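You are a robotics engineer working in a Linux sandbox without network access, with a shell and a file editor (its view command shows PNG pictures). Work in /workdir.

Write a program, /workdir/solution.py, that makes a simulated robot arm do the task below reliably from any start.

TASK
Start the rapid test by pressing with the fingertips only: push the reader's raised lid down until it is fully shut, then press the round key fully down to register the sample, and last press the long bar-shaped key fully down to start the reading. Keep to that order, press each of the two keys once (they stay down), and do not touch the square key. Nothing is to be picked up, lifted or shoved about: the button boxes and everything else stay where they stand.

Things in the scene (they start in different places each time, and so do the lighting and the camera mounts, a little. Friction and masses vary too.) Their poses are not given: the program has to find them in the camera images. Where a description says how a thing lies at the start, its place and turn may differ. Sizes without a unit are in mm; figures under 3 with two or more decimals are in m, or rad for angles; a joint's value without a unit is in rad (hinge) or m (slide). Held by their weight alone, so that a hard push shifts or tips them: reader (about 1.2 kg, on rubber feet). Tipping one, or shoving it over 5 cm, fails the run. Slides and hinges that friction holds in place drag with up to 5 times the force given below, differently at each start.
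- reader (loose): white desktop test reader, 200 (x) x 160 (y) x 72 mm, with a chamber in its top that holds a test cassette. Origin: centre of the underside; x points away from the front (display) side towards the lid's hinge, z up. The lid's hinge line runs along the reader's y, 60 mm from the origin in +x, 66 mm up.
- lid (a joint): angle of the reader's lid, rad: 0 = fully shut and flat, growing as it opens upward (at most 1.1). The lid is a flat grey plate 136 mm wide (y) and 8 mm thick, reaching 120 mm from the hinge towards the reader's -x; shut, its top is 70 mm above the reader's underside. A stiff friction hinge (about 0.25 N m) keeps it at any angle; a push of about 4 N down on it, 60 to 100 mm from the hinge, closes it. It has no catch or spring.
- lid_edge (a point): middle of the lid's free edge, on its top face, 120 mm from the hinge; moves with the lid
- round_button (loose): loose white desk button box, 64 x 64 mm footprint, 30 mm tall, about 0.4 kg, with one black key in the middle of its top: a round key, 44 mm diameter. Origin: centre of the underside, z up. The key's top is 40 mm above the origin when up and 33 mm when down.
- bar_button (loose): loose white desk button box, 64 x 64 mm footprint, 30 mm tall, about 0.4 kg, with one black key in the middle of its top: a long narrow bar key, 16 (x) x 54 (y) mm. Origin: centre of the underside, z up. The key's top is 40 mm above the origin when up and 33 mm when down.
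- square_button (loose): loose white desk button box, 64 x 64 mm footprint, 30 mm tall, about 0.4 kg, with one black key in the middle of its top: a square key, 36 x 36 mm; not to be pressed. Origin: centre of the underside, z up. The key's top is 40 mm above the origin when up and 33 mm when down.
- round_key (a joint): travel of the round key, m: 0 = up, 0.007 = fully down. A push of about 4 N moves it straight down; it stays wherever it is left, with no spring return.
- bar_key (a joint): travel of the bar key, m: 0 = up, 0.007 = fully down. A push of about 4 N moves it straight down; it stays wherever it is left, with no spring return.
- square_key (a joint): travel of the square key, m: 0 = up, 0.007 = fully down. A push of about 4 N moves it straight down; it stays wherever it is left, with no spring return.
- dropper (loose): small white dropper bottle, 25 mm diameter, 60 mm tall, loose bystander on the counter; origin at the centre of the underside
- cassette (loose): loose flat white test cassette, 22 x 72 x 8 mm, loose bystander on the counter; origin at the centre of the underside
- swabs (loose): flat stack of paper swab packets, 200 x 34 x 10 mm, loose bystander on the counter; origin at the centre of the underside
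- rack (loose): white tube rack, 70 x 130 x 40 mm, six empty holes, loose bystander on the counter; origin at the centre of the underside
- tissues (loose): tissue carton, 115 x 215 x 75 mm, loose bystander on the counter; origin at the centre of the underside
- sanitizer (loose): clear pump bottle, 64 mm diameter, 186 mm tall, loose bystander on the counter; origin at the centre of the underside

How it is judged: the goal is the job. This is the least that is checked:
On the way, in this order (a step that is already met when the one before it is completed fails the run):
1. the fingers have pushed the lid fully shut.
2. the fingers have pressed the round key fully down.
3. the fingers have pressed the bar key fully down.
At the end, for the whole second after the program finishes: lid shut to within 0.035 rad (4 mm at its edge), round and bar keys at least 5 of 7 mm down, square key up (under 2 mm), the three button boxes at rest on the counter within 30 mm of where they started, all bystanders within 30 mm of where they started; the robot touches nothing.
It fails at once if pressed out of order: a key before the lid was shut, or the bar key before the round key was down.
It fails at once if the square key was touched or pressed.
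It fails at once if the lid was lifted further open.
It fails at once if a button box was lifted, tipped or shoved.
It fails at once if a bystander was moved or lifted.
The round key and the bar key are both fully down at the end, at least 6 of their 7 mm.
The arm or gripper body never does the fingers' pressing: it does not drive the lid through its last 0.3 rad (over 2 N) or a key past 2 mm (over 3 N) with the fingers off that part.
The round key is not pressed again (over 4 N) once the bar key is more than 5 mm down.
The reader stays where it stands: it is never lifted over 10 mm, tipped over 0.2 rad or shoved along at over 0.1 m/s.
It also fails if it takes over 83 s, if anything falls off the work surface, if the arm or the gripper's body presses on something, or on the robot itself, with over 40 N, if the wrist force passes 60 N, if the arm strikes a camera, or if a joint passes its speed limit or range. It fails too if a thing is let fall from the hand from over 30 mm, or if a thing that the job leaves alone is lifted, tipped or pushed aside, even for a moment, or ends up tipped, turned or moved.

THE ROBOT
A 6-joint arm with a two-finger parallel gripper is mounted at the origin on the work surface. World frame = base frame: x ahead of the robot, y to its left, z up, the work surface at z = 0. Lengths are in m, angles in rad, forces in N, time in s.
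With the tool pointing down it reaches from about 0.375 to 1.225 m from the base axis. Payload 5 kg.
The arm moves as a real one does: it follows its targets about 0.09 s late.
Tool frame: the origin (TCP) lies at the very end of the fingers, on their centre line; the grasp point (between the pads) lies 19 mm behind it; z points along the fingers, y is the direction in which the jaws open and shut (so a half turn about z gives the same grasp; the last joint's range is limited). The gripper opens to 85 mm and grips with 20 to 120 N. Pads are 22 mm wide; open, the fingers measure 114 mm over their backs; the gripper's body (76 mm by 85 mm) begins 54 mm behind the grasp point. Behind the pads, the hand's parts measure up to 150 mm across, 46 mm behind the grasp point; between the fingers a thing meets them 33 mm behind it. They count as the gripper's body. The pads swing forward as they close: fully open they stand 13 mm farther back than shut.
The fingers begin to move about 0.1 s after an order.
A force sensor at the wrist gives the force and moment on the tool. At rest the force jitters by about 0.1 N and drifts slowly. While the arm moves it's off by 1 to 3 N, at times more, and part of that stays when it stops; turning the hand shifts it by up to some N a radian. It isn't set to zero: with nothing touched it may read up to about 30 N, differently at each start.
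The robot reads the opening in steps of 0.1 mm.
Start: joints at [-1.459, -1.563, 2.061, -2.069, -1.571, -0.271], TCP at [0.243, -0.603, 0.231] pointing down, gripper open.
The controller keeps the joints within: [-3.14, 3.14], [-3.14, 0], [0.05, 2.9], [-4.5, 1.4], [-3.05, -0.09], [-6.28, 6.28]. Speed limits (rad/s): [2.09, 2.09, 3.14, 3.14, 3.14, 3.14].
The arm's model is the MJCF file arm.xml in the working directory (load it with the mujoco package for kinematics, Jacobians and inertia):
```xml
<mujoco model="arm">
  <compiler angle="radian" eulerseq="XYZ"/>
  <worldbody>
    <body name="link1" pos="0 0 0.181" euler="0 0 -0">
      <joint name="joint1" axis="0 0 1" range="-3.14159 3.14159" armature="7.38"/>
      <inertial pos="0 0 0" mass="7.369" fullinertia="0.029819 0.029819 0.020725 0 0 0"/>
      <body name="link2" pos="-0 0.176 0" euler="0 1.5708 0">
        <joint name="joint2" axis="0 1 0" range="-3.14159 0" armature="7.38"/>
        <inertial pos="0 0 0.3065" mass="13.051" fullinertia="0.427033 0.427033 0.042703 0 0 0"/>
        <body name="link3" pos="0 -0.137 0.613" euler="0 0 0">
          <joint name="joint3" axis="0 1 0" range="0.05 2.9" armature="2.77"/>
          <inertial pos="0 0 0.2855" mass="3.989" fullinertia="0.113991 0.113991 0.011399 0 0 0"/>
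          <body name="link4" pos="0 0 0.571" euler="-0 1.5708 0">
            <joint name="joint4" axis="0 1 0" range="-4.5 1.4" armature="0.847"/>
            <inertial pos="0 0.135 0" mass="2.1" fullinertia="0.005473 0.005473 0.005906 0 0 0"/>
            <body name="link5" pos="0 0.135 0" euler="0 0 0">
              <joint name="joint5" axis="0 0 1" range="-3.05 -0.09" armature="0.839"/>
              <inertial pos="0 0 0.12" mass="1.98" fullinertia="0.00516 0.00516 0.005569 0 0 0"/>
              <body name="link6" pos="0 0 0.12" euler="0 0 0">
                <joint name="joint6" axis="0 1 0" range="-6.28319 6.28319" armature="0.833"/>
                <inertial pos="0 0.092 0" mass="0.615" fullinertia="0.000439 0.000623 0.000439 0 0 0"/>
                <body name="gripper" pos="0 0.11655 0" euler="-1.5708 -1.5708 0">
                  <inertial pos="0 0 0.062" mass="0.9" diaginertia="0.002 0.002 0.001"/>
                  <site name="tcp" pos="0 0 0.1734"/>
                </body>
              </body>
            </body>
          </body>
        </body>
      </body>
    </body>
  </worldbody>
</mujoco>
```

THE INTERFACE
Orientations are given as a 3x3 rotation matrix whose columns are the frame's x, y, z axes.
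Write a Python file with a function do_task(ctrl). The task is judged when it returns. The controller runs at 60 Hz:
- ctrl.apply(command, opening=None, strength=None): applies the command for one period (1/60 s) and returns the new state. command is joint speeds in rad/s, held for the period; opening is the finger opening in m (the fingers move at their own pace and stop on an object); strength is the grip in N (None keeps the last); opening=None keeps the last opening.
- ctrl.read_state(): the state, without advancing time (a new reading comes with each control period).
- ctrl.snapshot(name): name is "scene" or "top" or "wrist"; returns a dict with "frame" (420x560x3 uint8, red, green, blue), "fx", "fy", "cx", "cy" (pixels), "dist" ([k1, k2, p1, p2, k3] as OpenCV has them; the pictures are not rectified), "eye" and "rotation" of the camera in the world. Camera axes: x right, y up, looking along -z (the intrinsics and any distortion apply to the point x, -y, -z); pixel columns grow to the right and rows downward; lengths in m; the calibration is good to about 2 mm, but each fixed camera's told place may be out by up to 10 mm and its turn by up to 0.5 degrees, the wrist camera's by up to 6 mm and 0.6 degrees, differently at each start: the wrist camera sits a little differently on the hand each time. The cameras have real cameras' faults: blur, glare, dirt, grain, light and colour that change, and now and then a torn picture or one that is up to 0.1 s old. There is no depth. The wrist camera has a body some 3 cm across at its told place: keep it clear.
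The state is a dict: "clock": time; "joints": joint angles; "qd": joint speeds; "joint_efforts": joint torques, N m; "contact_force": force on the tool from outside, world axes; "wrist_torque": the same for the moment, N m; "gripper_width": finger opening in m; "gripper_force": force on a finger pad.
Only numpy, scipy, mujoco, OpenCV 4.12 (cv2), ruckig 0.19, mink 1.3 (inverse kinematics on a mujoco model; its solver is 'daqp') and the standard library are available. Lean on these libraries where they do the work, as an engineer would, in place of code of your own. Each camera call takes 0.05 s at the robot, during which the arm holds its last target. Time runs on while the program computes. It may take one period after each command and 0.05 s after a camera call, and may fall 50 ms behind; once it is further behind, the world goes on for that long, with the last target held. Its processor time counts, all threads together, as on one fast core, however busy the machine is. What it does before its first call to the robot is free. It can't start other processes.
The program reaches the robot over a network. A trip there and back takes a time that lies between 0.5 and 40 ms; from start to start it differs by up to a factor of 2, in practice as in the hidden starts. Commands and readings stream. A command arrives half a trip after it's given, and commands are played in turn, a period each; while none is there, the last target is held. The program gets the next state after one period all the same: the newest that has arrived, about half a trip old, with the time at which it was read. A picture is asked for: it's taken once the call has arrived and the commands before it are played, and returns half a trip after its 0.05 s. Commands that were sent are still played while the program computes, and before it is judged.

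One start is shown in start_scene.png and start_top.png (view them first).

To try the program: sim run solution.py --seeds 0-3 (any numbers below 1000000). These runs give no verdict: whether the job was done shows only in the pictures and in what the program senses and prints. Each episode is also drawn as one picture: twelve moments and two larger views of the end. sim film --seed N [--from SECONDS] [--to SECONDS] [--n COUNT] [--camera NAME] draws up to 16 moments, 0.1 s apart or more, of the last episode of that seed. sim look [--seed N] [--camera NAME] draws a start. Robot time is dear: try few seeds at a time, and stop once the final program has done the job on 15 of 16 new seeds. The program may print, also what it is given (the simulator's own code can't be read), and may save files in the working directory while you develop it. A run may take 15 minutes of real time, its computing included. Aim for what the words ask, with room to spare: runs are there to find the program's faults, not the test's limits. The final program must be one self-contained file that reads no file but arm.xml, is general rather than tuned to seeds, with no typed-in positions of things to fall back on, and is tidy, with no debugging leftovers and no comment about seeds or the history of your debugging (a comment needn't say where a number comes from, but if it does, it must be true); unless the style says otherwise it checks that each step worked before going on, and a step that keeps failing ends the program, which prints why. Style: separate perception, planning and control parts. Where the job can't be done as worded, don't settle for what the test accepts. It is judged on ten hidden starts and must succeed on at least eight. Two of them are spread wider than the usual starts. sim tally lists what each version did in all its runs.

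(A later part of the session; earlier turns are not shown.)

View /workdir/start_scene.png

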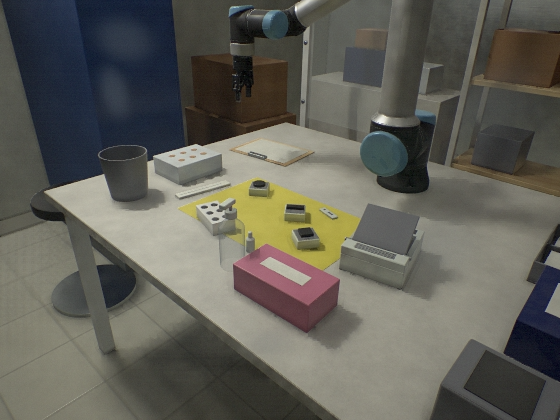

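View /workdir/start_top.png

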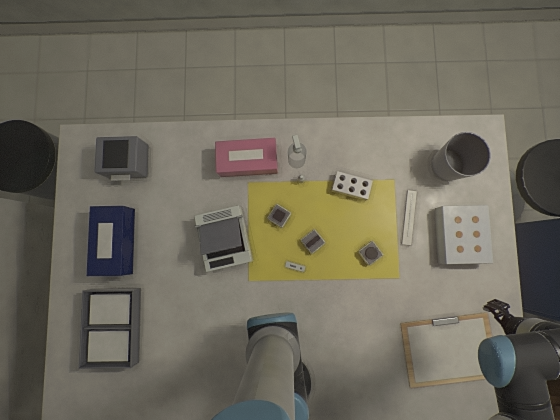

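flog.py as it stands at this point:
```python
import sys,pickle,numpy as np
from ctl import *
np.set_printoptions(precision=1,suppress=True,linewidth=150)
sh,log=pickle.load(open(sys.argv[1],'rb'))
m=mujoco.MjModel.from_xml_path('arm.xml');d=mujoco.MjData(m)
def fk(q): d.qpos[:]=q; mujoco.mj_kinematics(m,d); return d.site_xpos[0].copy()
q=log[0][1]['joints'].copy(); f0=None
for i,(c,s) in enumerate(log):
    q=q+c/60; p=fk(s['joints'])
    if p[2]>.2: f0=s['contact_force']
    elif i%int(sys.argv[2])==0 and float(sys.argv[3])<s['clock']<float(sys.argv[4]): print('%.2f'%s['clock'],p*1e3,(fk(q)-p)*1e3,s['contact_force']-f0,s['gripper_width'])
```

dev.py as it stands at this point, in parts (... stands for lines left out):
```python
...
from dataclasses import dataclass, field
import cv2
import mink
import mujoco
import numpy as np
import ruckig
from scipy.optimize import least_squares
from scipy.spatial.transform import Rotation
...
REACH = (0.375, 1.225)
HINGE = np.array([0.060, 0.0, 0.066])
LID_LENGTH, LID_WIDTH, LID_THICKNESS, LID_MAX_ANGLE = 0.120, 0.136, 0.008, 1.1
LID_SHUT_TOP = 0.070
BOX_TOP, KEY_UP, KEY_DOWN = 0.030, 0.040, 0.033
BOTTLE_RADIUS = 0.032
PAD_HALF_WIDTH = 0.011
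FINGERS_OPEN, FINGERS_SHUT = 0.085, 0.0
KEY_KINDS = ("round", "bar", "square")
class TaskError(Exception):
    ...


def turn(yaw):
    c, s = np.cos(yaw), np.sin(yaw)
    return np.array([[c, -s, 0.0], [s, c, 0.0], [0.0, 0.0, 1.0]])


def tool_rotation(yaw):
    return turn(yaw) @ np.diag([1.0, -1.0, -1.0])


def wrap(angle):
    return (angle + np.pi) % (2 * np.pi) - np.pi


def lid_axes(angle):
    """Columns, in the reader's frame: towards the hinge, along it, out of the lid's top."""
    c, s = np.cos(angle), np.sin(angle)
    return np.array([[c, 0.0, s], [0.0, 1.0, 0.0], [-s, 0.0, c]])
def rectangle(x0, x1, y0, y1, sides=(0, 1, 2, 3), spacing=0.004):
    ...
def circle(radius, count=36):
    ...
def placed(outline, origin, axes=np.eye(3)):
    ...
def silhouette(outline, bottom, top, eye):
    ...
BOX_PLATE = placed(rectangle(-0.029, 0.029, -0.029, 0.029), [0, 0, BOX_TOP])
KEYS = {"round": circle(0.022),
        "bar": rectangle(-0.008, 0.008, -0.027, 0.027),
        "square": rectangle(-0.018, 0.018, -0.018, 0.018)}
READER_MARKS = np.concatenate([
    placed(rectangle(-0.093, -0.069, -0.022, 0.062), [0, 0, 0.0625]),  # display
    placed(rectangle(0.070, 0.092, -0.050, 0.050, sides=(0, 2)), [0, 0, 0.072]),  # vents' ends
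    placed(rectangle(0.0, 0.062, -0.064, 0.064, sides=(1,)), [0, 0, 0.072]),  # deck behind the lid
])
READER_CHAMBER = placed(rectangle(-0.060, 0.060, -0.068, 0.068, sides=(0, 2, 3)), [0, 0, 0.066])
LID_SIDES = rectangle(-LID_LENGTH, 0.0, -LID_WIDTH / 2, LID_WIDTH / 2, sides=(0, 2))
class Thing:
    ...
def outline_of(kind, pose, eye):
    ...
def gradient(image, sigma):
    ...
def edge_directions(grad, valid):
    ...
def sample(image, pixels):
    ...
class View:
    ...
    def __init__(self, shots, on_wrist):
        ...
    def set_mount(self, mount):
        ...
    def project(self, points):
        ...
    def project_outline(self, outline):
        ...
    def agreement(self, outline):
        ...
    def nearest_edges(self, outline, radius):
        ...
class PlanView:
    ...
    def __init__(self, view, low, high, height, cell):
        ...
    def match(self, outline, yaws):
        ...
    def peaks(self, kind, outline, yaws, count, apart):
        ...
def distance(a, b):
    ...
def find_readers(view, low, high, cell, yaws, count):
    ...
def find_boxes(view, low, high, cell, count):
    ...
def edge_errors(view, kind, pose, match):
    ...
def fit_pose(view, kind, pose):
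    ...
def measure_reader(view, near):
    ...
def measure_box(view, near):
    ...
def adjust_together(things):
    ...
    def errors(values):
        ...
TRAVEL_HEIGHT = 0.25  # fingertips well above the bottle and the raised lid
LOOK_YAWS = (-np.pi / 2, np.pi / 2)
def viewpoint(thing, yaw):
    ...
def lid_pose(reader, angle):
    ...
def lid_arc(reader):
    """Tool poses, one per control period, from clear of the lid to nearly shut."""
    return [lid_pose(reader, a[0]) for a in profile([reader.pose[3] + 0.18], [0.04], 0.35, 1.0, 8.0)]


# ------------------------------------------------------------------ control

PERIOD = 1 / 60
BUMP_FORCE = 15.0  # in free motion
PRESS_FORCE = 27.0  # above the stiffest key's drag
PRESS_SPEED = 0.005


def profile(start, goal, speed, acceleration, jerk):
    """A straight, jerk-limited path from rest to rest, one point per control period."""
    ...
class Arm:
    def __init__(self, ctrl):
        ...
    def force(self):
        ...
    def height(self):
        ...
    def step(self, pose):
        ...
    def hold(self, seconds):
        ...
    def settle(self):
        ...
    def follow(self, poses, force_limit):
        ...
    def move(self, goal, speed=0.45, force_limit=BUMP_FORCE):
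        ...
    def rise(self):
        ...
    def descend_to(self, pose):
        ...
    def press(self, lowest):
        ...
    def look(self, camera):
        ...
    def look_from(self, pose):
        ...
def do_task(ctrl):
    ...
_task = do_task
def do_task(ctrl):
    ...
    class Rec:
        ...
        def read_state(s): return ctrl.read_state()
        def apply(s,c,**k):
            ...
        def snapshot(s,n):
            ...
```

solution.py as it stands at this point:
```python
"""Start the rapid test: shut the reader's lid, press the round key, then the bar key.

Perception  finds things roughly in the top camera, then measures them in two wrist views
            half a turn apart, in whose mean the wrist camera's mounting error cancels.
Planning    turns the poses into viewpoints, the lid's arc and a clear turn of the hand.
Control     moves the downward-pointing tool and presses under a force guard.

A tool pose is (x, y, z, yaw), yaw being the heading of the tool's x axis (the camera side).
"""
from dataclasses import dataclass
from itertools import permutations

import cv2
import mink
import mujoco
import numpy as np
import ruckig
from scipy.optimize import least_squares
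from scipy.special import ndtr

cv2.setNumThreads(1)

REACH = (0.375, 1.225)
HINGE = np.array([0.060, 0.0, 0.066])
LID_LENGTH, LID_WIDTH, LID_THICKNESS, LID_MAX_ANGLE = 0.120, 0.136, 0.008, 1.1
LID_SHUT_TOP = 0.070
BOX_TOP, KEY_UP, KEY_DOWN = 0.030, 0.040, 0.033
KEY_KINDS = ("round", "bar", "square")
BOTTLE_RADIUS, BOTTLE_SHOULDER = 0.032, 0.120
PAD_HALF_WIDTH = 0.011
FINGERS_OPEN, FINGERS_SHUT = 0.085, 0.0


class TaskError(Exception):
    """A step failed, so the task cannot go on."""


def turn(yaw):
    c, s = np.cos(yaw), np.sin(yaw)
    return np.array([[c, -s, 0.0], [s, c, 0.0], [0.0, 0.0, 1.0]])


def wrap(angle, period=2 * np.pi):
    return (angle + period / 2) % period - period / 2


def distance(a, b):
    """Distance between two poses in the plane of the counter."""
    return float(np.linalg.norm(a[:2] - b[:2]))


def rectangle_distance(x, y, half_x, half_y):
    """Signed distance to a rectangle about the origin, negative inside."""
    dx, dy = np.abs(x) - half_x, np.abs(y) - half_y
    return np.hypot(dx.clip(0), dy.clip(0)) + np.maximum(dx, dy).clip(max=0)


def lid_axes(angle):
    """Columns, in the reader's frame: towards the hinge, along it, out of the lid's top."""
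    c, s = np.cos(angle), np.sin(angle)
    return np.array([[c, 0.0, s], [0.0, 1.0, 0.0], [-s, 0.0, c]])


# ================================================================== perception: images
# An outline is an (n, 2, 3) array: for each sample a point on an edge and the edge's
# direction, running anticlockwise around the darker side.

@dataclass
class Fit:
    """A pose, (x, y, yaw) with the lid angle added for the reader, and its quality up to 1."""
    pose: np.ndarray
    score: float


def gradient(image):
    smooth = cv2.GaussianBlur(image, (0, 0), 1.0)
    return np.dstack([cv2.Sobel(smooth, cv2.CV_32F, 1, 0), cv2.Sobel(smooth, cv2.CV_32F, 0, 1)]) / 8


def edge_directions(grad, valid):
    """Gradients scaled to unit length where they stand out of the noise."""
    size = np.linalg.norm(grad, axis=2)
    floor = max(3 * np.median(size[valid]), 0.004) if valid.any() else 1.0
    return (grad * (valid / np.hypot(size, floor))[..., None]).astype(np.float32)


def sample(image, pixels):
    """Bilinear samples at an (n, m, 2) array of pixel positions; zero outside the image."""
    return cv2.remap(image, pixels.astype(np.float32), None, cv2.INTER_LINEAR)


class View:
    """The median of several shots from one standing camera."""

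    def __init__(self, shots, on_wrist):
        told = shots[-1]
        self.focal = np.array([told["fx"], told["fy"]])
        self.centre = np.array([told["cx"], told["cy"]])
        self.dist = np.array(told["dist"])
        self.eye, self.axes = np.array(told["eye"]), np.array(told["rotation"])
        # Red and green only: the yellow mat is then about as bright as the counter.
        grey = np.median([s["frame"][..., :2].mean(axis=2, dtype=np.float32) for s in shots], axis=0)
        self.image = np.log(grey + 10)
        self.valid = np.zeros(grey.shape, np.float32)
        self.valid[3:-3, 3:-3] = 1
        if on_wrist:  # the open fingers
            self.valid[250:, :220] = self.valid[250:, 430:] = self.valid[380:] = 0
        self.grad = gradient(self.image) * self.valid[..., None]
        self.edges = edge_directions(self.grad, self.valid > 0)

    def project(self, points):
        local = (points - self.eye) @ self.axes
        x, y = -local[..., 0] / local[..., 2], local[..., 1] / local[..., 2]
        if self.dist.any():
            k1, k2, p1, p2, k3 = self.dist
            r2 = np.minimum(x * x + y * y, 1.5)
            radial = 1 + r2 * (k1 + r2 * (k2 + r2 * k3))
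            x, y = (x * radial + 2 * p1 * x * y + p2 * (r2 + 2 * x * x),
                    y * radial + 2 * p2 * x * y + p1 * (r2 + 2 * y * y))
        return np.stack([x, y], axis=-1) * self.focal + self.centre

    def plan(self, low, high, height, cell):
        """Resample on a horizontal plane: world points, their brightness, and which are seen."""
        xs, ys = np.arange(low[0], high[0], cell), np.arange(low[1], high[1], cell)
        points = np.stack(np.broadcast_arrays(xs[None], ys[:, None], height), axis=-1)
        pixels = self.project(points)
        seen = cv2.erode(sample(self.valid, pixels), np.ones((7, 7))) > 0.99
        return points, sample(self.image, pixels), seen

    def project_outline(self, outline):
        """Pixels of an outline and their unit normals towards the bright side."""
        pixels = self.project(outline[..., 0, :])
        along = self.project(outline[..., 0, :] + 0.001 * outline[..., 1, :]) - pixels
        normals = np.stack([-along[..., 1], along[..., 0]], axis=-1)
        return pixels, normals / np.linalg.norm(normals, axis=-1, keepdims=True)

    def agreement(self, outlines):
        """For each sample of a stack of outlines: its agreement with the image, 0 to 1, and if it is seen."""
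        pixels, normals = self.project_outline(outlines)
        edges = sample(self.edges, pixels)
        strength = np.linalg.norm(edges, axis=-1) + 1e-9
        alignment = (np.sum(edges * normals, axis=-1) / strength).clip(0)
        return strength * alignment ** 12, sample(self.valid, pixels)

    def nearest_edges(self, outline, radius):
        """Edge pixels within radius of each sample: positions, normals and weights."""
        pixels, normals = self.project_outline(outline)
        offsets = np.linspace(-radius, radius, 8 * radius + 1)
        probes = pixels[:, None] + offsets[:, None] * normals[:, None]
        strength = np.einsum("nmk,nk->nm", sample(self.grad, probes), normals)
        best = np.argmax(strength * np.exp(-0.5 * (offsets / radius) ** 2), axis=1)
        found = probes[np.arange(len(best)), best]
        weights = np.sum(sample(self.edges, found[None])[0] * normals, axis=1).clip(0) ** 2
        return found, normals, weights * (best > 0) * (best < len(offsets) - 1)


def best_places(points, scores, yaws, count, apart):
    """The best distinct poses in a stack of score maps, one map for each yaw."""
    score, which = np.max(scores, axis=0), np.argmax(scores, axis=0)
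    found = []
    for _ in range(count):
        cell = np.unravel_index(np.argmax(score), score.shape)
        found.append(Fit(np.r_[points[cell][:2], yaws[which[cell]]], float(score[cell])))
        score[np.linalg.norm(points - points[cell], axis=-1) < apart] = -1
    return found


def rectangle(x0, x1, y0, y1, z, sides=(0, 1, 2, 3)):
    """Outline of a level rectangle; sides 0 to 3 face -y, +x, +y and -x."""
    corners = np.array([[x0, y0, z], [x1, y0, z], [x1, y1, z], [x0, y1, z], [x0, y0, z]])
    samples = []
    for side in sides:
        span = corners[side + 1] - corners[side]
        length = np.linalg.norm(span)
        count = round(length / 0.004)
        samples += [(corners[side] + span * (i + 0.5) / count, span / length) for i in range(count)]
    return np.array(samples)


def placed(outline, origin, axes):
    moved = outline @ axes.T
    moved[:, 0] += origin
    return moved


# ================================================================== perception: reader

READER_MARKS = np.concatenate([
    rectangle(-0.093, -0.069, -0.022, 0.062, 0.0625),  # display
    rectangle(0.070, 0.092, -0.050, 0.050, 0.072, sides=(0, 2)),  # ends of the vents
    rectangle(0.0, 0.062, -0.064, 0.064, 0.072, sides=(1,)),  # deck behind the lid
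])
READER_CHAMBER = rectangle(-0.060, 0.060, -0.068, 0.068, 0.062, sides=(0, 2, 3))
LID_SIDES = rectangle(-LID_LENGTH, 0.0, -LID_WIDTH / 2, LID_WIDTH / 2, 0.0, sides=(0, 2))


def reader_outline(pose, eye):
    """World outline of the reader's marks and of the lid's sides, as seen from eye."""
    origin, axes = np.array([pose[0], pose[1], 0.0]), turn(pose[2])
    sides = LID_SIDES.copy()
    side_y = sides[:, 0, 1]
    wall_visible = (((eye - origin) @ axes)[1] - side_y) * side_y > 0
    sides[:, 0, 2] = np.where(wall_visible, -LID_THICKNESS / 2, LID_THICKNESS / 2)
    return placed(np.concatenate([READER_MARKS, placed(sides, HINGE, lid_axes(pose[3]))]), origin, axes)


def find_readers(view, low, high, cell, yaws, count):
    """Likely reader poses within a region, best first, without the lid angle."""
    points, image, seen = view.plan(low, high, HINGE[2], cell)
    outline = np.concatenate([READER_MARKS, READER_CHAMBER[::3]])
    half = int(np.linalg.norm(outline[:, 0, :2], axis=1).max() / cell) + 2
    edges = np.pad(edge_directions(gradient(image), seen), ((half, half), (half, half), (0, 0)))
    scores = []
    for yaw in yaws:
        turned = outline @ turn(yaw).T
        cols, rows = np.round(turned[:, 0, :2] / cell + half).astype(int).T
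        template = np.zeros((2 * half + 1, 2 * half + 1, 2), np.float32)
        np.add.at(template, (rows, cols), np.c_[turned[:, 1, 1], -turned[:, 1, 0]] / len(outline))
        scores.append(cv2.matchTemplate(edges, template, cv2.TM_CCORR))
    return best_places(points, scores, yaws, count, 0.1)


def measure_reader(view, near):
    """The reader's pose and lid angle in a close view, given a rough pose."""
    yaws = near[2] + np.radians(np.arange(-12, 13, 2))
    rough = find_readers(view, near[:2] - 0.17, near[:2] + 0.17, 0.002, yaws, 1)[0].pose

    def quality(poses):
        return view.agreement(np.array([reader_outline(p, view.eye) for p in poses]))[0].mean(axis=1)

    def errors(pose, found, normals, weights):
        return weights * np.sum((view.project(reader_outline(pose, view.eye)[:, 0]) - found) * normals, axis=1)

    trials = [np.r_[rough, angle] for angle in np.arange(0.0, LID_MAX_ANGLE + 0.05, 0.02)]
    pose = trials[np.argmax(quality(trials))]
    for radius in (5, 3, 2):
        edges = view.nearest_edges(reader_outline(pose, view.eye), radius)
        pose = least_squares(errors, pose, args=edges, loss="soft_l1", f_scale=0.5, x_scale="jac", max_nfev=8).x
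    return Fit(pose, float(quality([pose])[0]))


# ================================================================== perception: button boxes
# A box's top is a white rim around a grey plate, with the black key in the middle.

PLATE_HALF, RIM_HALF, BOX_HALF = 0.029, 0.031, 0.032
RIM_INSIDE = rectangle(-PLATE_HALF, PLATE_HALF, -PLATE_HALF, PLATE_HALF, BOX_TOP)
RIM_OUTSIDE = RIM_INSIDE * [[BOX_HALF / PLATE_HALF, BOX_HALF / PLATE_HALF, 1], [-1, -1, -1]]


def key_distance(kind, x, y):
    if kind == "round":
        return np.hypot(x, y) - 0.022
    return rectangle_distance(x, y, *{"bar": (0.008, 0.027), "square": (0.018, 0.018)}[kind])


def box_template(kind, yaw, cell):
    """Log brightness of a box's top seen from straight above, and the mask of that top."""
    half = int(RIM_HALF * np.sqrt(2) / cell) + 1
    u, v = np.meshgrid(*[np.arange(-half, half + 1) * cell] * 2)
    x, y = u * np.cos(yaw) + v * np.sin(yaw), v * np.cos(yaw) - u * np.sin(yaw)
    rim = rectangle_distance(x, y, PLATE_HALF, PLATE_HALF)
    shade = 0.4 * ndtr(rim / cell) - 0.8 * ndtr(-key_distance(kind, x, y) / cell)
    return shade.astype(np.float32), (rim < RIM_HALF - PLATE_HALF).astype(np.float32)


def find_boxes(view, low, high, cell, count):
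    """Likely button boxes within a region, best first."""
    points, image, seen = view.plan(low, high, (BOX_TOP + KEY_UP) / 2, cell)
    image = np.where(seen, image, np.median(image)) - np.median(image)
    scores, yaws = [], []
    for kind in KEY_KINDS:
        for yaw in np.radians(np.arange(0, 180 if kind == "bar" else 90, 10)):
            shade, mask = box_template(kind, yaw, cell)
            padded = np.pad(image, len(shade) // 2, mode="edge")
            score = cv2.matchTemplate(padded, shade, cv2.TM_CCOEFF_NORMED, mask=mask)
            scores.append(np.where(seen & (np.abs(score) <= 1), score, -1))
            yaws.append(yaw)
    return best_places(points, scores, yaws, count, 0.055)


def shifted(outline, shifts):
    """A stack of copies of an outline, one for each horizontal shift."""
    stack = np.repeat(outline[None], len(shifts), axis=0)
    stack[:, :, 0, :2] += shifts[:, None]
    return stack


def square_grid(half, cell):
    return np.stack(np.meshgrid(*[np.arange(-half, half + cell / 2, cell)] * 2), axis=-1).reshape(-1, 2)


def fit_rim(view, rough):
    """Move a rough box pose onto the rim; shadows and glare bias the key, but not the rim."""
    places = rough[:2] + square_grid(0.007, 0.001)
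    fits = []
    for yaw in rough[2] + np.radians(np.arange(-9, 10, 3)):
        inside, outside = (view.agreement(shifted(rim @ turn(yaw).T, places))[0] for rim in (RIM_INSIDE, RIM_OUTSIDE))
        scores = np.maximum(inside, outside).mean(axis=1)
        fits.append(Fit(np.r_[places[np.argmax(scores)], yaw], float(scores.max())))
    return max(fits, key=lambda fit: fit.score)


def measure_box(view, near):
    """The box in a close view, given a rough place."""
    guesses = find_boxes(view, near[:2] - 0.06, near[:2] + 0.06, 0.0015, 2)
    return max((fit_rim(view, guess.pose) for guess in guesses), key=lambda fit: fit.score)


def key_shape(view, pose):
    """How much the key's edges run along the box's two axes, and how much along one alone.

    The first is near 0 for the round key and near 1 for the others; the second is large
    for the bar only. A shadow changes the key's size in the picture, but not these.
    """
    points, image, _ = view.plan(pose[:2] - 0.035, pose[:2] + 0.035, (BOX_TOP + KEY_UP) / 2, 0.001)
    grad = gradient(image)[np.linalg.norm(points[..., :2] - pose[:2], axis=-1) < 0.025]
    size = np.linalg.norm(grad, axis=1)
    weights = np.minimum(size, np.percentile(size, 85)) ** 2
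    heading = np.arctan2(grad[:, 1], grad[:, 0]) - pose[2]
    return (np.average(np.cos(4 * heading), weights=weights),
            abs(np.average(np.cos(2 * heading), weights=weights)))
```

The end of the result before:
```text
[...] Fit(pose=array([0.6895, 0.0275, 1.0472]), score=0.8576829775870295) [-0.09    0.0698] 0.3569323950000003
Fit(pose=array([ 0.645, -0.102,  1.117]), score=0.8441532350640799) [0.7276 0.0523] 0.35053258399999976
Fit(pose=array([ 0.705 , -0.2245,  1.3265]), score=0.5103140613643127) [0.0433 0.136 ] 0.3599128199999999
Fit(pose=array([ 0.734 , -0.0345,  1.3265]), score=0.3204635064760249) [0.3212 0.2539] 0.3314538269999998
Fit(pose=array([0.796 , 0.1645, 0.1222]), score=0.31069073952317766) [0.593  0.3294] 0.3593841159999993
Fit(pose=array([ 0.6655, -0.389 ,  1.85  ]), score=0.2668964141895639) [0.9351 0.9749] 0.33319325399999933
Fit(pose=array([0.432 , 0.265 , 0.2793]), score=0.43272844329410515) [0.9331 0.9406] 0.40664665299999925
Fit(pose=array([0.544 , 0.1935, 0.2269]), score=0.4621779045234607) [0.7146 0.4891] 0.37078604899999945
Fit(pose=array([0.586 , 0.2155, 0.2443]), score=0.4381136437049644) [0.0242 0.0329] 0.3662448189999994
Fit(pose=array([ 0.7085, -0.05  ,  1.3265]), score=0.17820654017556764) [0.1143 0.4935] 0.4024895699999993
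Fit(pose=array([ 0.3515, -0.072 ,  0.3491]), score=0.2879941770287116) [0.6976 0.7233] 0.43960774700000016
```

```bash
cd /workdir; python - <<'E'
s=open('solution.py').read()
s=s.replace("from itertools import permutations\n","")
s+='''

def key_kind(sightings):
    """Which key a box carries, or None if the views leave it in doubt."""
    cornered, elongated = np.mean([key_shape(view, fit.pose) for view, fit in sightings], axis=0)
    if cornered < 0.25 and elongated < 0.4:
        return "round"
    if cornered > 0.4 and elongated > 0.55:
        return "bar"
    if cornered > 0.4 and elongated < 0.4:
        return "square"
    return None


# ================================================================== perception: bottle

def bottle_outlines(places, eye):
    """For each place, the silhouette from eye of the clear bottle standing there."""
    towards = eye[:2] - places
    bearing = np.arctan2(towards[:, 1], towards[:, 0])[:, None]
    grazing = np.arccos(BOTTLE_RADIUS / np.linalg.norm(towards, axis=1).clip(BOTTLE_RADIUS))[:, None]
    ring = np.linspace(-np.pi, np.pi, 32, endpoint=False)
    wall = np.linspace(0.1, 0.9, 8) * BOTTLE_SHOULDER + 0 * grazing
    angle = bearing + np.hstack([ring + 0 * grazing, grazing + 0 * wall, -grazing + 0 * wall])
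    height = np.hstack([np.where(np.abs(ring) < grazing, 0.0, BOTTLE_SHOULDER), wall, wall])
    c, s = np.cos(angle), np.sin(angle)
    points = np.stack([places[:, :1] + BOTTLE_RADIUS * c, places[:, 1:] + BOTTLE_RADIUS * s, height], axis=-1)
    return np.stack([points, np.stack([-s, c, 0 * c], axis=-1)], axis=2)


def find_bottle(sightings):
    """Where the tall bottle most likely stands, relative to the box seen in the sightings."""
    offsets = square_grid(0.15, 0.003)
    gap = np.linalg.norm(offsets, axis=1)
    offsets = offsets[(gap > BOX_HALF + BOTTLE_RADIUS) & (gap < 0.15)]
    total, count = np.zeros(len(offsets)), np.zeros(len(offsets))
    for view, box in sightings:
        agreement, seen = view.agreement(bottle_outlines(box.pose[:2] + offsets, view.eye))
        total += agreement.sum(axis=1)
        count += seen.sum(axis=1)
    scores = total / count.clip(48)
    return Fit(offsets[np.argmax(scores)], float(scores.max()))


# ================================================================== planning

TRAVEL_HEIGHT = 0.25  # fingertips well above the bottle and the raised lid
READER_LOOK_HEIGHT, OVERVIEW_HEIGHT = 0.31, 0.52
LOOK_YAWS = ((-np.pi / 2, np.pi / 2), (0.0, np.pi))  # the second pair is for a second try


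def reachable(pose):
    return REACH[0] - 0.04 < np.linalg.norm(pose[:2]) < REACH[1] - 0.12


def nearest_first(yaws, current):
    return sorted(yaws, key=lambda yaw: abs(yaw - current))


def lid_pose(reader, angle):
    """Tool pose with the fingertips' leading edge on the lid at the given angle.

    The contact creeps towards the hinge while the lid is steep, so that friction turns the
    push downward instead of across the counter.
    """
    radius = 0.084 + 0.016 * min(angle, LID_MAX_ANGLE) ** 3
    contact = HINGE + lid_axes(angle) @ [-radius, 0.0, LID_THICKNESS / 2]
    tip = turn(reader[2]) @ (contact + [PAD_HALF_WIDTH, 0.0, 0.0]) + [*reader[:2], 0.0]
    return np.r_[tip, wrap(reader[2]) + np.pi]


def lid_arc(reader):
    """Tool poses, one per control period, from clear of the lid to nearly shut."""
    return [lid_pose(reader, angle) for angle, in profile([reader[3] + 0.18], [0.04], 0.3, 1.0, 8.0)]


def hand_clearance(yaw, bottle_offset):
    """Gap between the hand (body, finger linkage, camera) and a bottle at an offset from the tool."""
    x, y, _ = np.r_[bottle_offset, 0.0] @ tool_rotation(yaw)
    gaps = (rectangle_distance(x, y, 0.038, 0.043), rectangle_distance(x, y, 0.020, 0.075),
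            np.hypot(x - 0.075, y + 0.020) - 0.035)
    return min(gaps) - BOTTLE_RADIUS


def key_pose(box, bottle_offset):
    """Tool pose just above a key: camera towards the base, unless the bottle is in the way."""
    usual = np.arctan2(box[1], box[0]) + np.pi
    yaws = nearest_first(usual + np.radians(np.arange(-180, 180, 5)), usual)
    yaw = max(yaws, key=lambda candidate: min(hand_clearance(candidate, bottle_offset), 0.04))
    return np.r_[box[:2], KEY_UP + 0.005, np.pi / 2 + wrap(yaw - np.pi / 2)]


def profile(start, goal, speed, acceleration, jerk):
    """A straight, jerk-limited path from rest to rest, one point per control period."""
    n = len(start)
    request = ruckig.InputParameter(n)
    request.current_position, request.target_position = list(start), list(goal)
    request.max_velocity, request.max_acceleration, request.max_jerk = (
        list(np.broadcast_to(limit, n)) for limit in (speed, acceleration, jerk))
    request.synchronization = ruckig.Synchronization.Phase
    path = ruckig.Trajectory(n)
    ruckig.Ruckig(n).calculate(request, path)
    times = np.arange(1, int(path.duration / PERIOD) + 2) * PERIOD
    return [np.array(path.at_time(min(t, path.duration))[0]) for t in times]


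# ================================================================== control

BUMP_FORCE = 15.0  # in free motion
PRESS_FORCE = 26.0  # above the drag of the stiffest key or hinge
SIDE_FORCE = 22.0
PRESS_SPEED = 0.005
GIVE_RATE, GIVE_LIMIT = 0.00015, 0.005  # sideways yielding while pushing: m/s per N, m


class Arm:
    def __init__(self, ctrl):
        model = mujoco.MjModel.from_xml_path("arm.xml")
        self.target, self.measured = mink.Configuration(model), mink.Configuration(model)
        self.task = mink.FrameTask("tcp", "site", position_cost=1.0, orientation_cost=1.0)
        self.ctrl = ctrl
        self.state = ctrl.read_state()
        self.target.update(np.array(self.state["joints"]))
        tcp = self.target.get_transform_frame_to_world("tcp", "site")
        self.pose = np.r_[tcp.translation(), tcp.rotation().compute_yaw_radians()]
        self.opening = FINGERS_OPEN
        self.force_zero = np.array(self.state["contact_force"])

    def force(self):
        return self.state["contact_force"] - self.force_zero

    def height(self):
        self.measured.update(np.array(self.state["joints"]))
        return self.measured.get_transform_frame_to_world("tcp", "site").translation()[2]

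    def step(self, pose):
        """Command a tool pose for one period."""
        rotation = mink.SO3.from_matrix(tool_rotation(pose[3]))
        self.task.set_target(mink.SE3.from_rotation_and_translation(rotation, pose[:3]))
        before = self.target.q.copy()
        for _ in range(2):
            velocity = mink.solve_ik(self.target, [self.task], PERIOD, "daqp", damping=1e-9)
            self.target.integrate_inplace(velocity, PERIOD)
        self.state = self.ctrl.apply((self.target.q - before) / PERIOD, opening=self.opening)
        self.pose = np.array(pose)

    def hold(self, seconds):
        """Stand still; returns the mean of the last force readings."""
        readings = []
        for _ in range(round(seconds / PERIOD)):
            self.step(self.pose)
            readings.append(self.state["contact_force"])
        return np.mean(readings[-6:], axis=0)

    def settle(self):
        """Come to rest in free air and zero the force sensor."""
        self.force_zero = self.hold(0.35)

    def move(self, goal, speed=0.3, force_limit=BUMP_FORCE):
        for pose in profile(self.pose, goal, [speed] * 3 + [1.6], [1.2] * 3 + [5.0], [8.0] * 3 + [40.0]):
            self.step(pose)
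            if np.linalg.norm(self.force()) > force_limit:
                raise TaskError(f"unexpected contact at {self.pose[:3].round(3)}")

    def rise(self):
        if self.pose[2] < TRAVEL_HEIGHT - 0.001:
            self.move(np.r_[self.pose[:2], TRAVEL_HEIGHT, self.pose[3]], force_limit=np.inf)

    def descend_to(self, pose):
        """Shut the fingers, travel high to above a pose, then go straight down to it."""
        self.opening = FINGERS_SHUT
        self.move(np.r_[pose[:2], TRAVEL_HEIGHT, pose[3]])
        for _ in range(20):
            if self.state["gripper_width"] < 0.002:
                break
            self.hold(0.1)
        else:
            raise TaskError("the fingers did not shut")
        self.move(pose, speed=0.2)
        self.settle()

    def push(self, poses):
        """Run through poses, yielding to side forces; False if the force guard ended it early."""
        give = np.zeros(4)
        for pose in poses:
            self.step(pose + give)
            force = self.force()
            if force[2] > PRESS_FORCE or np.linalg.norm(force[:2]) > SIDE_FORCE:
                return False
            give[:2] = np.clip(give[:2] + GIVE_RATE * PERIOD * force[:2], -GIVE_LIMIT, GIVE_LIMIT)
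        return True

    def press(self, expected):
        """Creep down to a hard stop; returns its height less the expected one, -inf if none."""
        heights = np.arange(self.pose[2], expected - 0.006, -PRESS_SPEED * PERIOD)
        if self.push([np.r_[self.pose[:2], z, self.pose[3]] for z in heights]):
            return -np.inf
        self.hold(0.15)
        return self.height() - expected

    def look(self, camera):
        return View([self.ctrl.snapshot(camera) for _ in range(3)], on_wrist=camera == "wrist")

    def look_from(self, place, height, yaw):
        self.opening = FINGERS_OPEN
        self.move(np.r_[place[:2], height, yaw])
        self.settle()
        return self.look("wrist")


# ================================================================== the task

SEARCH_REGION = np.array([0.25, -0.9]), np.array([REACH[1], 0.9])
CLEAR_FIT, HOPELESS_FIT = 0.62, 0.48
MOUNT_DISAGREEMENT = 0.028  # most that the mounting error can set two opposite views apart
STOP_BAND = (-0.0022, 0.0005)  # a hard stop's height under load, less the nominal one
TRIES = 2


def inspect(arm, measure, near, height, yaw_pairs=LOOK_YAWS):
    """Measure a thing from two opposite sides; returns both (view, fit), or None if it is not there."""
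    for pair in yaw_pairs:
        sightings = []
        for yaw in nearest_first(pair, arm.pose[3]):
            view = arm.look_from(near, height, yaw)
            fit = measure(view, near)
            if fit.score < HOPELESS_FIT and not sightings:
                return None
            sightings.append((view, fit))
        a, b = (fit for _, fit in sightings)
        if min(a.score, b.score) > CLEAR_FIT and distance(a.pose, b.pose) < MOUNT_DISAGREEMENT:
            return sightings
    return None


def mean_pose(sightings):
    """Mean of the sightings' poses. A box's yaw is only known to a quarter turn and is not used."""
    return np.mean([fit.pose for _, fit in sightings], axis=0)


def box_candidates(arm, top):
    """Places worth a close look: the top camera's best, then those of high wrist views, then the rest."""
    guesses = [fit.pose for fit in find_boxes(top, *SEARCH_REGION, 0.003, 8) if reachable(fit.pose)]
    best = guesses[:3]
    yield from sorted(best, key=lambda pose: distance(pose, arm.pose))
    if best:
        middle = np.median(best, axis=0)[:2]
        for yaw in nearest_first(LOOK_YAWS[0], arm.pose[3]):
            view = arm.look_from(middle, OVERVIEW_HEIGHT, yaw)
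            fits = [fit_rim(view, fit.pose) for fit in find_boxes(view, middle - 0.45, middle + 0.45, 0.003, 8)]
            yield from (fit.pose for fit in fits if fit.score > CLEAR_FIT and reachable(fit.pose))
    yield from guesses[3:]


def locate_keys(arm, top):
    """The tool poses above the round and the bar key."""
    keys, visited = {}, []
    for near in box_candidates(arm, top):
        if any(distance(near, place) < 0.04 for place in visited):
            continue
        visited.append(near)
        sightings = inspect(arm, measure_box, near, TRAVEL_HEIGHT)
        if sightings and key_kind(sightings) is None:
            sightings = inspect(arm, measure_box, near, TRAVEL_HEIGHT, LOOK_YAWS[1:])
        if not sightings:
            continue
        kind, box = key_kind(sightings), mean_pose(sightings)
        print(f"box at {box[:2].round(4)}: {kind or 'unclear'} key")
        if kind in keys and distance(box, keys[kind]) > BOX_HALF:
            raise TaskError(f"two boxes seem to carry the {kind} key")
        if kind in ("round", "bar"):
            keys[kind] = key_pose(box, find_bottle(sightings).pose)
        if len(keys) == 2:
            return keys
    raise TaskError(f"could not find both keys (found: {list(keys)})")


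def locate_reader(arm, guesses):
    for near in guesses:
        sightings = inspect(arm, measure_reader, near, READER_LOOK_HEIGHT) if reachable(near) else None
        if sightings:
            reader = mean_pose(sightings)
            print(f"reader at {reader[:2].round(4)}, turned {reader[2]:.2f} rad, lid at {reader[3]:.2f} rad")
            return reader
    raise TaskError("could not find the reader")


def at_stop(name, error):
    """Whether a press ended on a hard stop at the height the part has when fully down."""
    print(f"{name}: stopped {1000 * error:+.1f} mm from its nominal height when down")
    return STOP_BAND[0] < error < STOP_BAND[1]


def shut_lid(arm, top):
    guesses = [fit.pose for fit in find_readers(top, *SEARCH_REGION, 0.004, np.radians(np.arange(-180, 180, 5)), 3)]
    for _ in range(TRIES):
        reader = locate_reader(arm, guesses)
        arc = lid_arc(reader)
        arm.descend_to(arc[0])
        error = arm.press(LID_SHUT_TOP) if arm.push(arc) else arm.height() - LID_SHUT_TOP
        arm.rise()
        if at_stop("lid", error):
            return
        guesses = [reader]
    raise TaskError("the lid did not shut")


def press_key(arm, kind, pose):
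    for tries_left in reversed(range(TRIES)):
        arm.descend_to(pose)
        error = arm.press(KEY_DOWN)
        arm.rise()
        if at_stop(f"{kind} key", error):
            return
        sightings = inspect(arm, measure_box, pose, TRAVEL_HEIGHT) if tries_left else None
        if not sightings or key_kind(sightings) != kind:
            break
        pose = key_pose(mean_pose(sightings), find_bottle(sightings).pose)
    raise TaskError(f"the {kind} key did not go fully down")


def do_task(ctrl):
    arm = Arm(ctrl)
    try:
        top = arm.look("top")
        arm.rise()
        keys = locate_keys(arm, top)
        shut_lid(arm, top)
        for kind in ("round", "bar"):
            press_key(arm, kind, keys[kind])
        print("done: lid shut, round key and bar key down")
    except TaskError as error:
        print(f"stopped: {error}")
        arm.rise()
    arm.hold(0.2)
'''
s=s.replace('''def wrap(angle, period=2 * np.pi):
    return (angle + period / 2) % period - period / 2
''','''def tool_rotation(yaw):
    return turn(yaw) @ np.diag([1.0, -1.0, -1.0])


def wrap(angle):
    return (angle + np.pi) % (2 * np.pi) - np.pi
''').replace("REACH = (0.375","PERIOD = 1 / 60\nREACH = (0.375")
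open('solution.py','w').write(s)
E
cat > rec.txt <<'E'

_task = do_task
def _spy(name, fmt):
    f=globals()[name]
    def g(*a):
        r=f(*a); print('   ',name,fmt(r)); return r
    globals()[name]=g
_f=lambda r:(r.pose.round(4).tolist(),round(r.score,2))
for _n in ('measure_box','measure_reader','find_bottle'): _spy(_n,_f)
_spy('key_shape',lambda r:np.round(r,2))
def do_task(ctrl):
    import pickle, os, time
    class Rec:
        shots=[]; log=[]
        def read_state(s): return ctrl.read_state()
        def apply(s,c,**k):
            st=ctrl.apply(c,**k); s.log.append((np.array(c),dict(st))); return st
        def snapshot(s,n):
            c=ctrl.snapshot(n); s.shots.append(dict(c,name=n)); return c
    r=Rec()
    try: _task(r)
    finally:
        n='data/r%02d_%d.pkl'%(len([f for f in os.listdir('data') if f[0]=='r']),abs(r.log[0][1]['contact_force'][0])*100)
        pickle.dump((r.shots,r.log),open(n,'wb')); print(n)
E
cat solution.py rec.txt > dev.py; sim run dev.py --seeds 5; sim run dev.py --seeds 15;  sim run dev.py --seeds 11
```

```text
seed 5: ran (45.52 s, 1.94 s of it while the program computed)
  peaks (forces smoothed over 0.04 s; joint_speed as a share of its limit): {'wrist_N': 35.05, 'joint_speed': 0.54}
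  printed:
        measure_box ([0.474, -0.2005, 2.618], 0.9)
        measure_box ([0.477, -0.1885, 2.618], 0.86)
        key_shape [0.84 0.93]
        key_shape [0.82 0.91]
        key_shape [0.84 0.93]
        key_shape [0.82 0.91]
    box at [ 0.4755 -0.1945]: bar key
        find_bottle ([0.105, -0.009], 0.22)
        measure_box ([0.6405, -0.0945, 1.117], 0.87)
        measure_box ([0.6375, -0.1065, 1.1519], 0.9)
        key_shape [0.73 0.02]
        key_shape [0.71 0.05]
        key_shape [0.73 0.02]
        key_shape [0.71 0.05]
    box at [ 0.639  -0.1005]: square key
        measure_box ([0.681, 0.0245, 1.0472], 0.89)
        measure_box ([0.684, 0.0365, 1.0472], 0.85)
        key_shape [-0.07  0.03]
        key_shape [-0.03  0.05]
        key_shape [-0.07  0.03]
        key_shape [-0.03  0.05]
    box at [0.6825 0.0305]: round key
        find_bottle ([0.069, -0.078], 0.64)
        measure_reader ([0.5699, 0.2122, -0.1364, 0.479], 0.85)
        measure_reader ([0.5668, 0.2014, -0.1449, 0.4685], 0.82)
    reader at [0.5684 0.2068], turned -0.14 rad, lid at 0.47 rad
    lid: stopped -0.5 mm from its nominal height when down
    round key: stopped -0.8 mm from its nominal height when down
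    bar key: stopped -0.7 mm from its nominal height when down
    done: lid shut, round key and bar key down
    data/r01_369.pkl
seed 5 drawn, picture: /workdir/pics/film_5_5.png
1 run
seed 15: ran (42.16 s, 1.61 s of it while the program computed)
  peaks (forces smoothed over 0.04 s; joint_speed as a share of its limit): {'wrist_N': 33.93, 'joint_speed': 0.51}
  printed:
        measure_box ([0.4275, -0.319, 0.4014], 0.9)
        measure_box ([0.415, -0.32, 0.4014], 0.89)
        key_shape [0.86 0.92]
        key_shape [0.81 0.87]
        key_shape [0.86 0.92]
        key_shape [0.81 0.87]
    box at [ 0.4213 -0.3195]: bar key
        find_bottle ([-0.099, 0.105], 0.21)
        measure_box ([0.692, -0.1495, 1.2217], 0.94)
        measure_box ([0.704, -0.148, 1.2217], 0.91)
        key_shape [-0.    0.02]
        key_shape [0.05 0.04]
        key_shape [-0.    0.02]
        key_shape [0.05 0.04]
    box at [ 0.698  -0.1487]: round key
        find_bottle ([0.078, 0.114], 0.67)
        measure_reader ([0.5543, 0.3644, 0.1475, 0.6811], 0.86)
        measure_reader ([0.5412, 0.3641, 0.1509, 0.6922], 0.85)
    reader at [0.5478 0.3643], turned 0.15 rad, lid at 0.69 rad
    lid: stopped -0.5 mm from its nominal height when down
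    round key: stopped -0.7 mm from its nominal height when down
    bar key: stopped -0.7 mm from its nominal height when down
    done: lid shut, round key and bar key down
    data/r02_361.pkl
seed 15 drawn, picture: /workdir/pics/film_6_15.png
1 run
seed 11: ran (47.54 s, 2.02 s of it while the program computed)
  peaks (forces smoothed over 0.04 s; joint_speed as a share of its limit): {'wrist_N': 33.86, 'joint_speed': 0.55}
  printed:
        measure_box ([0.455, -0.2315, 0.2793], 0.93)
        measure_box ([0.462, -0.239, 0.2967], 0.91)
        key_shape [0.08 0.19]
        key_shape [0.11 0.18]
        key_shape [0.08 0.19]
        key_shape [0.11 0.18]
    box at [ 0.4585 -0.2352]: round key
        find_bottle ([0.132, 0.066], 0.37)
        measure_box ([0.4535, -0.115, 1.0472], 0.86)
        measure_box ([0.447, -0.1095, 1.0472], 0.88)
        key_shape [0.73 0.06]
        key_shape [0.7  0.01]
        key_shape [0.73 0.06]
        key_shape [0.7  0.01]
    box at [ 0.4503 -0.1122]: square key
        measure_box ([0.586, -0.152, 2.3911], 0.84)
        measure_box ([0.593, -0.16, 2.3911], 0.83)
        key_shape [0.82 0.85]
        key_shape [0.84 0.89]
        key_shape [0.82 0.85]
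        key_shape [0.84 0.89]
    box at [ 0.5895 -0.156 ]: bar key
        find_bottle ([-0.114, 0.054], 0.37)
        measure_reader ([0.5795, 0.1353, -0.8989, 0.494], 0.88)
        measure_reader ([0.572, 0.1441, -0.8997, 0.5022], 0.88)
    reader at [0.5758 0.1397], turned -0.90 rad, lid at 0.50 rad
    lid: stopped -0.5 mm from its nominal height when down
    round key: stopped -0.7 mm from its nominal height when down
    bar key: stopped -0.7 mm from its nominal height when down
    done: lid shut, round key and bar key down
    data/r03_1239.pkl
seed 11 drawn, picture: /workdir/pics/film_7_11.png
1 run
```

View /workdir/pics/film_5_5.png

```bash
cd /workdir; python flog.py data/r01_369.pkl 9 0 38 | awk 'NR>3' | head -70; sim film --seed 5 --from 31 --to 38 --n 8 --camera scene
```

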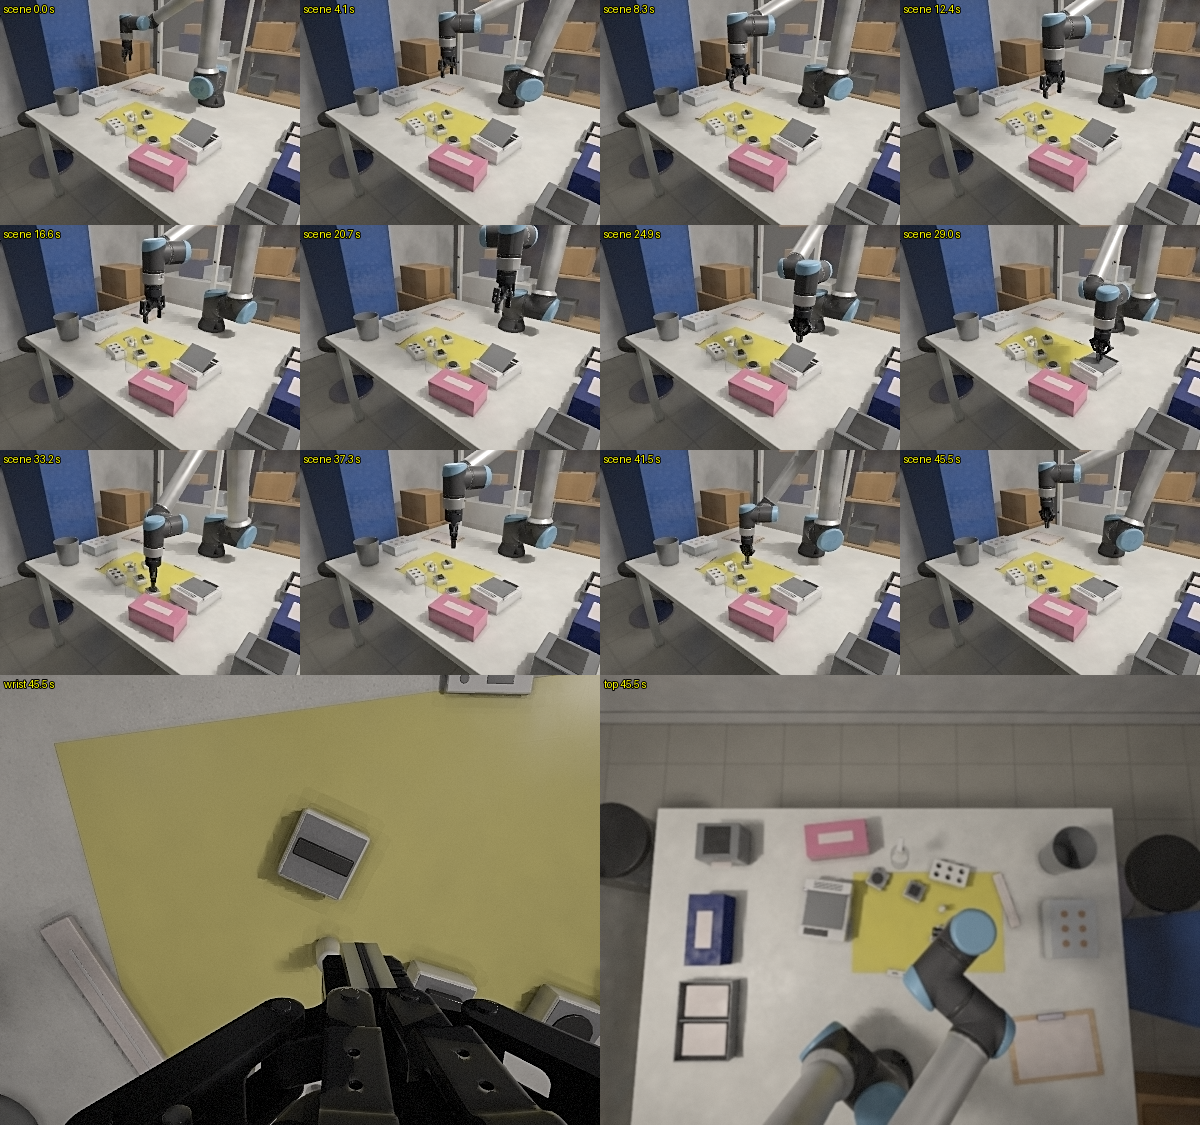

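```text
25.24 [571.1 206.3 123.6] [ 0.4  0.  -0.6] [-0.5 -0.4 -0.3] 0.0
25.39 [571.5 206.3 122.9] [ 0.1 -0.   0.1] [-0.6 -0.2  0.6] 0.0
25.54 [571.5 206.4 123. ] [ 0. -0. -0.] [-0.6 -0.3  0.7] 0.0
25.69 [571.5 206.4 123. ] [-0.  -0.  -0.1] [-0.5 -0.2  0.7] 0.0
25.84 [571.3 206.4 122.5] [-0.5  0.1 -0.9] [-0.4 -0.4  0.9] 0.0
25.99 [570.3 206.5 120.4] [-0.9  0.1 -1.9] [-0.2 -0.4  0.6] 0.0
26.14 [568.7 206.8 117. ] [-1.   0.1 -2.1] [-0.5 -0.3  0.9] 0.0
26.29 [567.  207.  113.4] [-0.9  0.1 -2. ] [-0.3 -0.3  0.5] 0.0
26.44 [565.7 207.2 110. ] [-1.1  0.1 -2.3] [-1.9 -0.9 10.9] -0.0
26.59 [564.4 207.5 106.8] [-1.3  0.1 -2.6] [-3.9 -0.5 11.5] -0.0
26.74 [562.9 207.7 103.1] [-1.1  0.  -2.5] [-4.3 -0.5 11.5] -0.0
26.89 [561.5 207.9  99.5] [-1.   0.  -2.5] [-5.1  0.2 11.8] -0.0
27.04 [560.1 208.   95.8] [-0.9 -0.  -2.4] [-5.4 -0.3 10.9] -0.0
27.19 [558.9 208.2  92.1] [-0.7 -0.  -2.4] [-5.8  0.2 10.9] -0.0
27.34 [557.7 208.4  88.4] [-0.6 -0.1 -2.4] [-6.3  0.5 10.8] -0.0
27.49 [556.7 208.5  84.6] [-0.5 -0.  -2.3] [-6.3  0.3 10.4] -0.0
27.64 [555.9 208.6  80.9] [-0.4 -0.1 -2.3] [-6.4  0.3 10. ] -0.0
27.79 [555.2 208.7  77.2] [-0.3 -0.1 -2. ] [-5.8  0.3  9.1] -0.0
27.94 [554.8 208.7  74.5] [-0.1 -0.1 -1. ] [-4.9  0.3  8.8] -0.0
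28.09 [554.7 208.8  73.6] [-0.1 -0.1 -0.2] [-4.4  0.2  8.7] -0.0
28.24 [554.7 208.7  73.3] [-0.2 -0.1 -0.7] [-4.4  0.1  8.8] -0.0
28.39 [554.6 208.8  72.5] [-0.1 -0.1 -0.7] [-4.2  0.3  8.7] -0.0
28.54 [554.5 208.8  71.8] [-0.1 -0.1 -0.7] [-4.2  0.2  8.9] -0.0
28.69 [554.4 208.8  71. ] [-0.1 -0.1 -0.7] [-4.5  0.2  8.9] -0.0
28.84 [554.4 208.8  70.3] [-0.2 -0.1 -0.7] [-4.  -0.2  9. ] -0.0
28.99 [554.4 208.8  69.7] [-0.3 -0.1 -0.9] [-9.9 -0.6 20.3] -0.0
29.14 [554.5 208.8  69.5] [-0.6 -0.1 -1. ] [-15.7  -1.6  32.5] 0.0
29.29 [554.5 208.9  69.5] [-0.5 -0.1 -0.2] [-15.   -1.5  30.7] 0.0
29.44 [553.7 208.7  73.6] [ 0.2  0.  11.1] [-0.7 -0.1 -1.3] 0.0
29.59 [553.6 208.7  99.4] [ 0.4  0.  24.1] [ 0.  -0.8 -0.3] 0.0
29.74 [554.  208.7 142.6] [-0.1 -0.  25.9] [-1.   0.3 -0.2] 0.0
29.89 [554.1 208.7 187.8] [-0.2 -0.  25.1] [-1.1 -0.8  0.8] 0.0
31.84 [682.6  30.5 175.5] [ -0.1  -0.  -17.2] [0.3 0.5 1.4] 0.0
31.99 [682.6  30.5 145.5] [ -0.1  -0.  -17.1] [0.1 0.5 1.1] 0.0
32.14 [682.6  30.5 115.5] [ -0.1   0.  -17.1] [-0.1 -0.3  0.7] 0.0
32.29 [682.6  30.5  85.5] [ -0.1  -0.  -17. ] [0.2 0.8 1.2] 0.0
32.44 [682.4  30.5  57.6] [  0.1  -0.  -10. ] [ 0.1  1.4 -0.3] 0.0
32.59 [682.1  30.5  45.3] [ 0.4 -0.1 -0.3] [-0.1  0.5  0.2] 0.0
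32.74 [682.4  30.5  44.9] [ 0.1 -0.   0.1] [-0.2  0.6  0.7] 0.0
32.89 [682.5  30.5  45. ] [ 0. -0.  0.] [-0.3  0.4  0.6] 0.0
33.04 [682.5  30.5  44.9] [-0.  -0.  -0.4] [-0.1  0.4  0.6] 0.0
33.19 [682.5  30.5  44.2] [ 0.  -0.  -0.4] [0.2 0.3 0.6] 0.0
33.34 [682.5  30.5  43.4] [ 0.  -0.  -0.4] [0.1 0.6 0.5] 0.0
33.49 [682.5  30.5  42.7] [ 0.  -0.  -0.4] [-0.1  0.4  0.5] 0.0
33.64 [682.5  30.5  41.9] [ 0.  -0.  -0.4] [-0.2  0.5  0.7] 0.0
33.79 [682.5  30.5  41.2] [ 0.  -0.  -0.4] [0.1 0.1 0.7] 0.0
33.94 [682.5  30.5  40.4] [-0.  -0.  -0.5] [0.1 0.4 0.9] 0.0
34.09 [682.5  30.5  39.7] [ 0.  -0.  -0.4] [-0.7  1.1  4.4] 0.0
34.24 [682.9  30.4  39.4] [-0.4  0.  -0.9] [-3.1  1.4 10.7] 0.0
34.39 [682.8  30.4  38.7] [-0.4  0.1 -1. ] [-2.9  1.1 10.5] 0.0
34.54 [682.8  30.4  37.9] [-0.5  0.1 -0.9] [-2.5  1.1 10.4] 0.0
34.69 [682.8  30.5  37.2] [-0.5  0.1 -1. ] [-2.2  1.  10.4] 0.0
34.84 [682.8  30.5  36.5] [-0.5  0.1 -1. ] [-2.   1.  10.2] 0.0
34.99 [682.8  30.5  35.7] [-0.5  0.1 -1. ] [-1.7  1.  10.3] 0.0
35.14 [682.8  30.5  35. ] [-0.6  0.1 -1. ] [-1.6  0.9 10.4] 0.0
35.29 [682.8  30.5  34.3] [-0.6  0.1 -1. ] [-1.4  0.7 10.2] 0.0
35.44 [682.8  30.5  33.5] [-0.6  0.1 -1.1] [-1.2  0.9 10.4] 0.0
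35.59 [682.8  30.5  32.8] [-0.6  0.1 -1.1] [-1.2  0.8 10.4] 0.0
35.74 [682.9  30.5  32.4] [-0.8  0.1 -1.4] [-6.4  1.7 23.3] 0.0
35.89 [683.2  30.4  32.2] [-1.3  0.2 -1.6] [-8.4  2.1 30.9] 0.0
36.04 [683.3  30.4  32.3] [-1.3  0.2 -0.8] [-7.4  2.1 28.4] 0.0
36.19 [681.8  30.7  35.7] [ 0.2 -0.  11.1] [-0.2  0.6 -1.1] 0.0
36.34 [681.6  30.7  61.5] [ 0.4 -0.1 24.2] [-0.4  0.6 -0.5] 0.0
36.49 [682.   30.6 104.8] [-0.  -0.  25.9] [-0.2  0.8  0.5] 0.0
36.64 [682.1  30.6 149.9] [-0.1 -0.  25.7] [-0.7  0.4  0.9] 0.0
36.79 [682.1  30.6 194.9] [-0.2 -0.  24.3] [-0.6 -0.2  1. ] 0.0
picture: /workdir/pics/part_0_5.png
```

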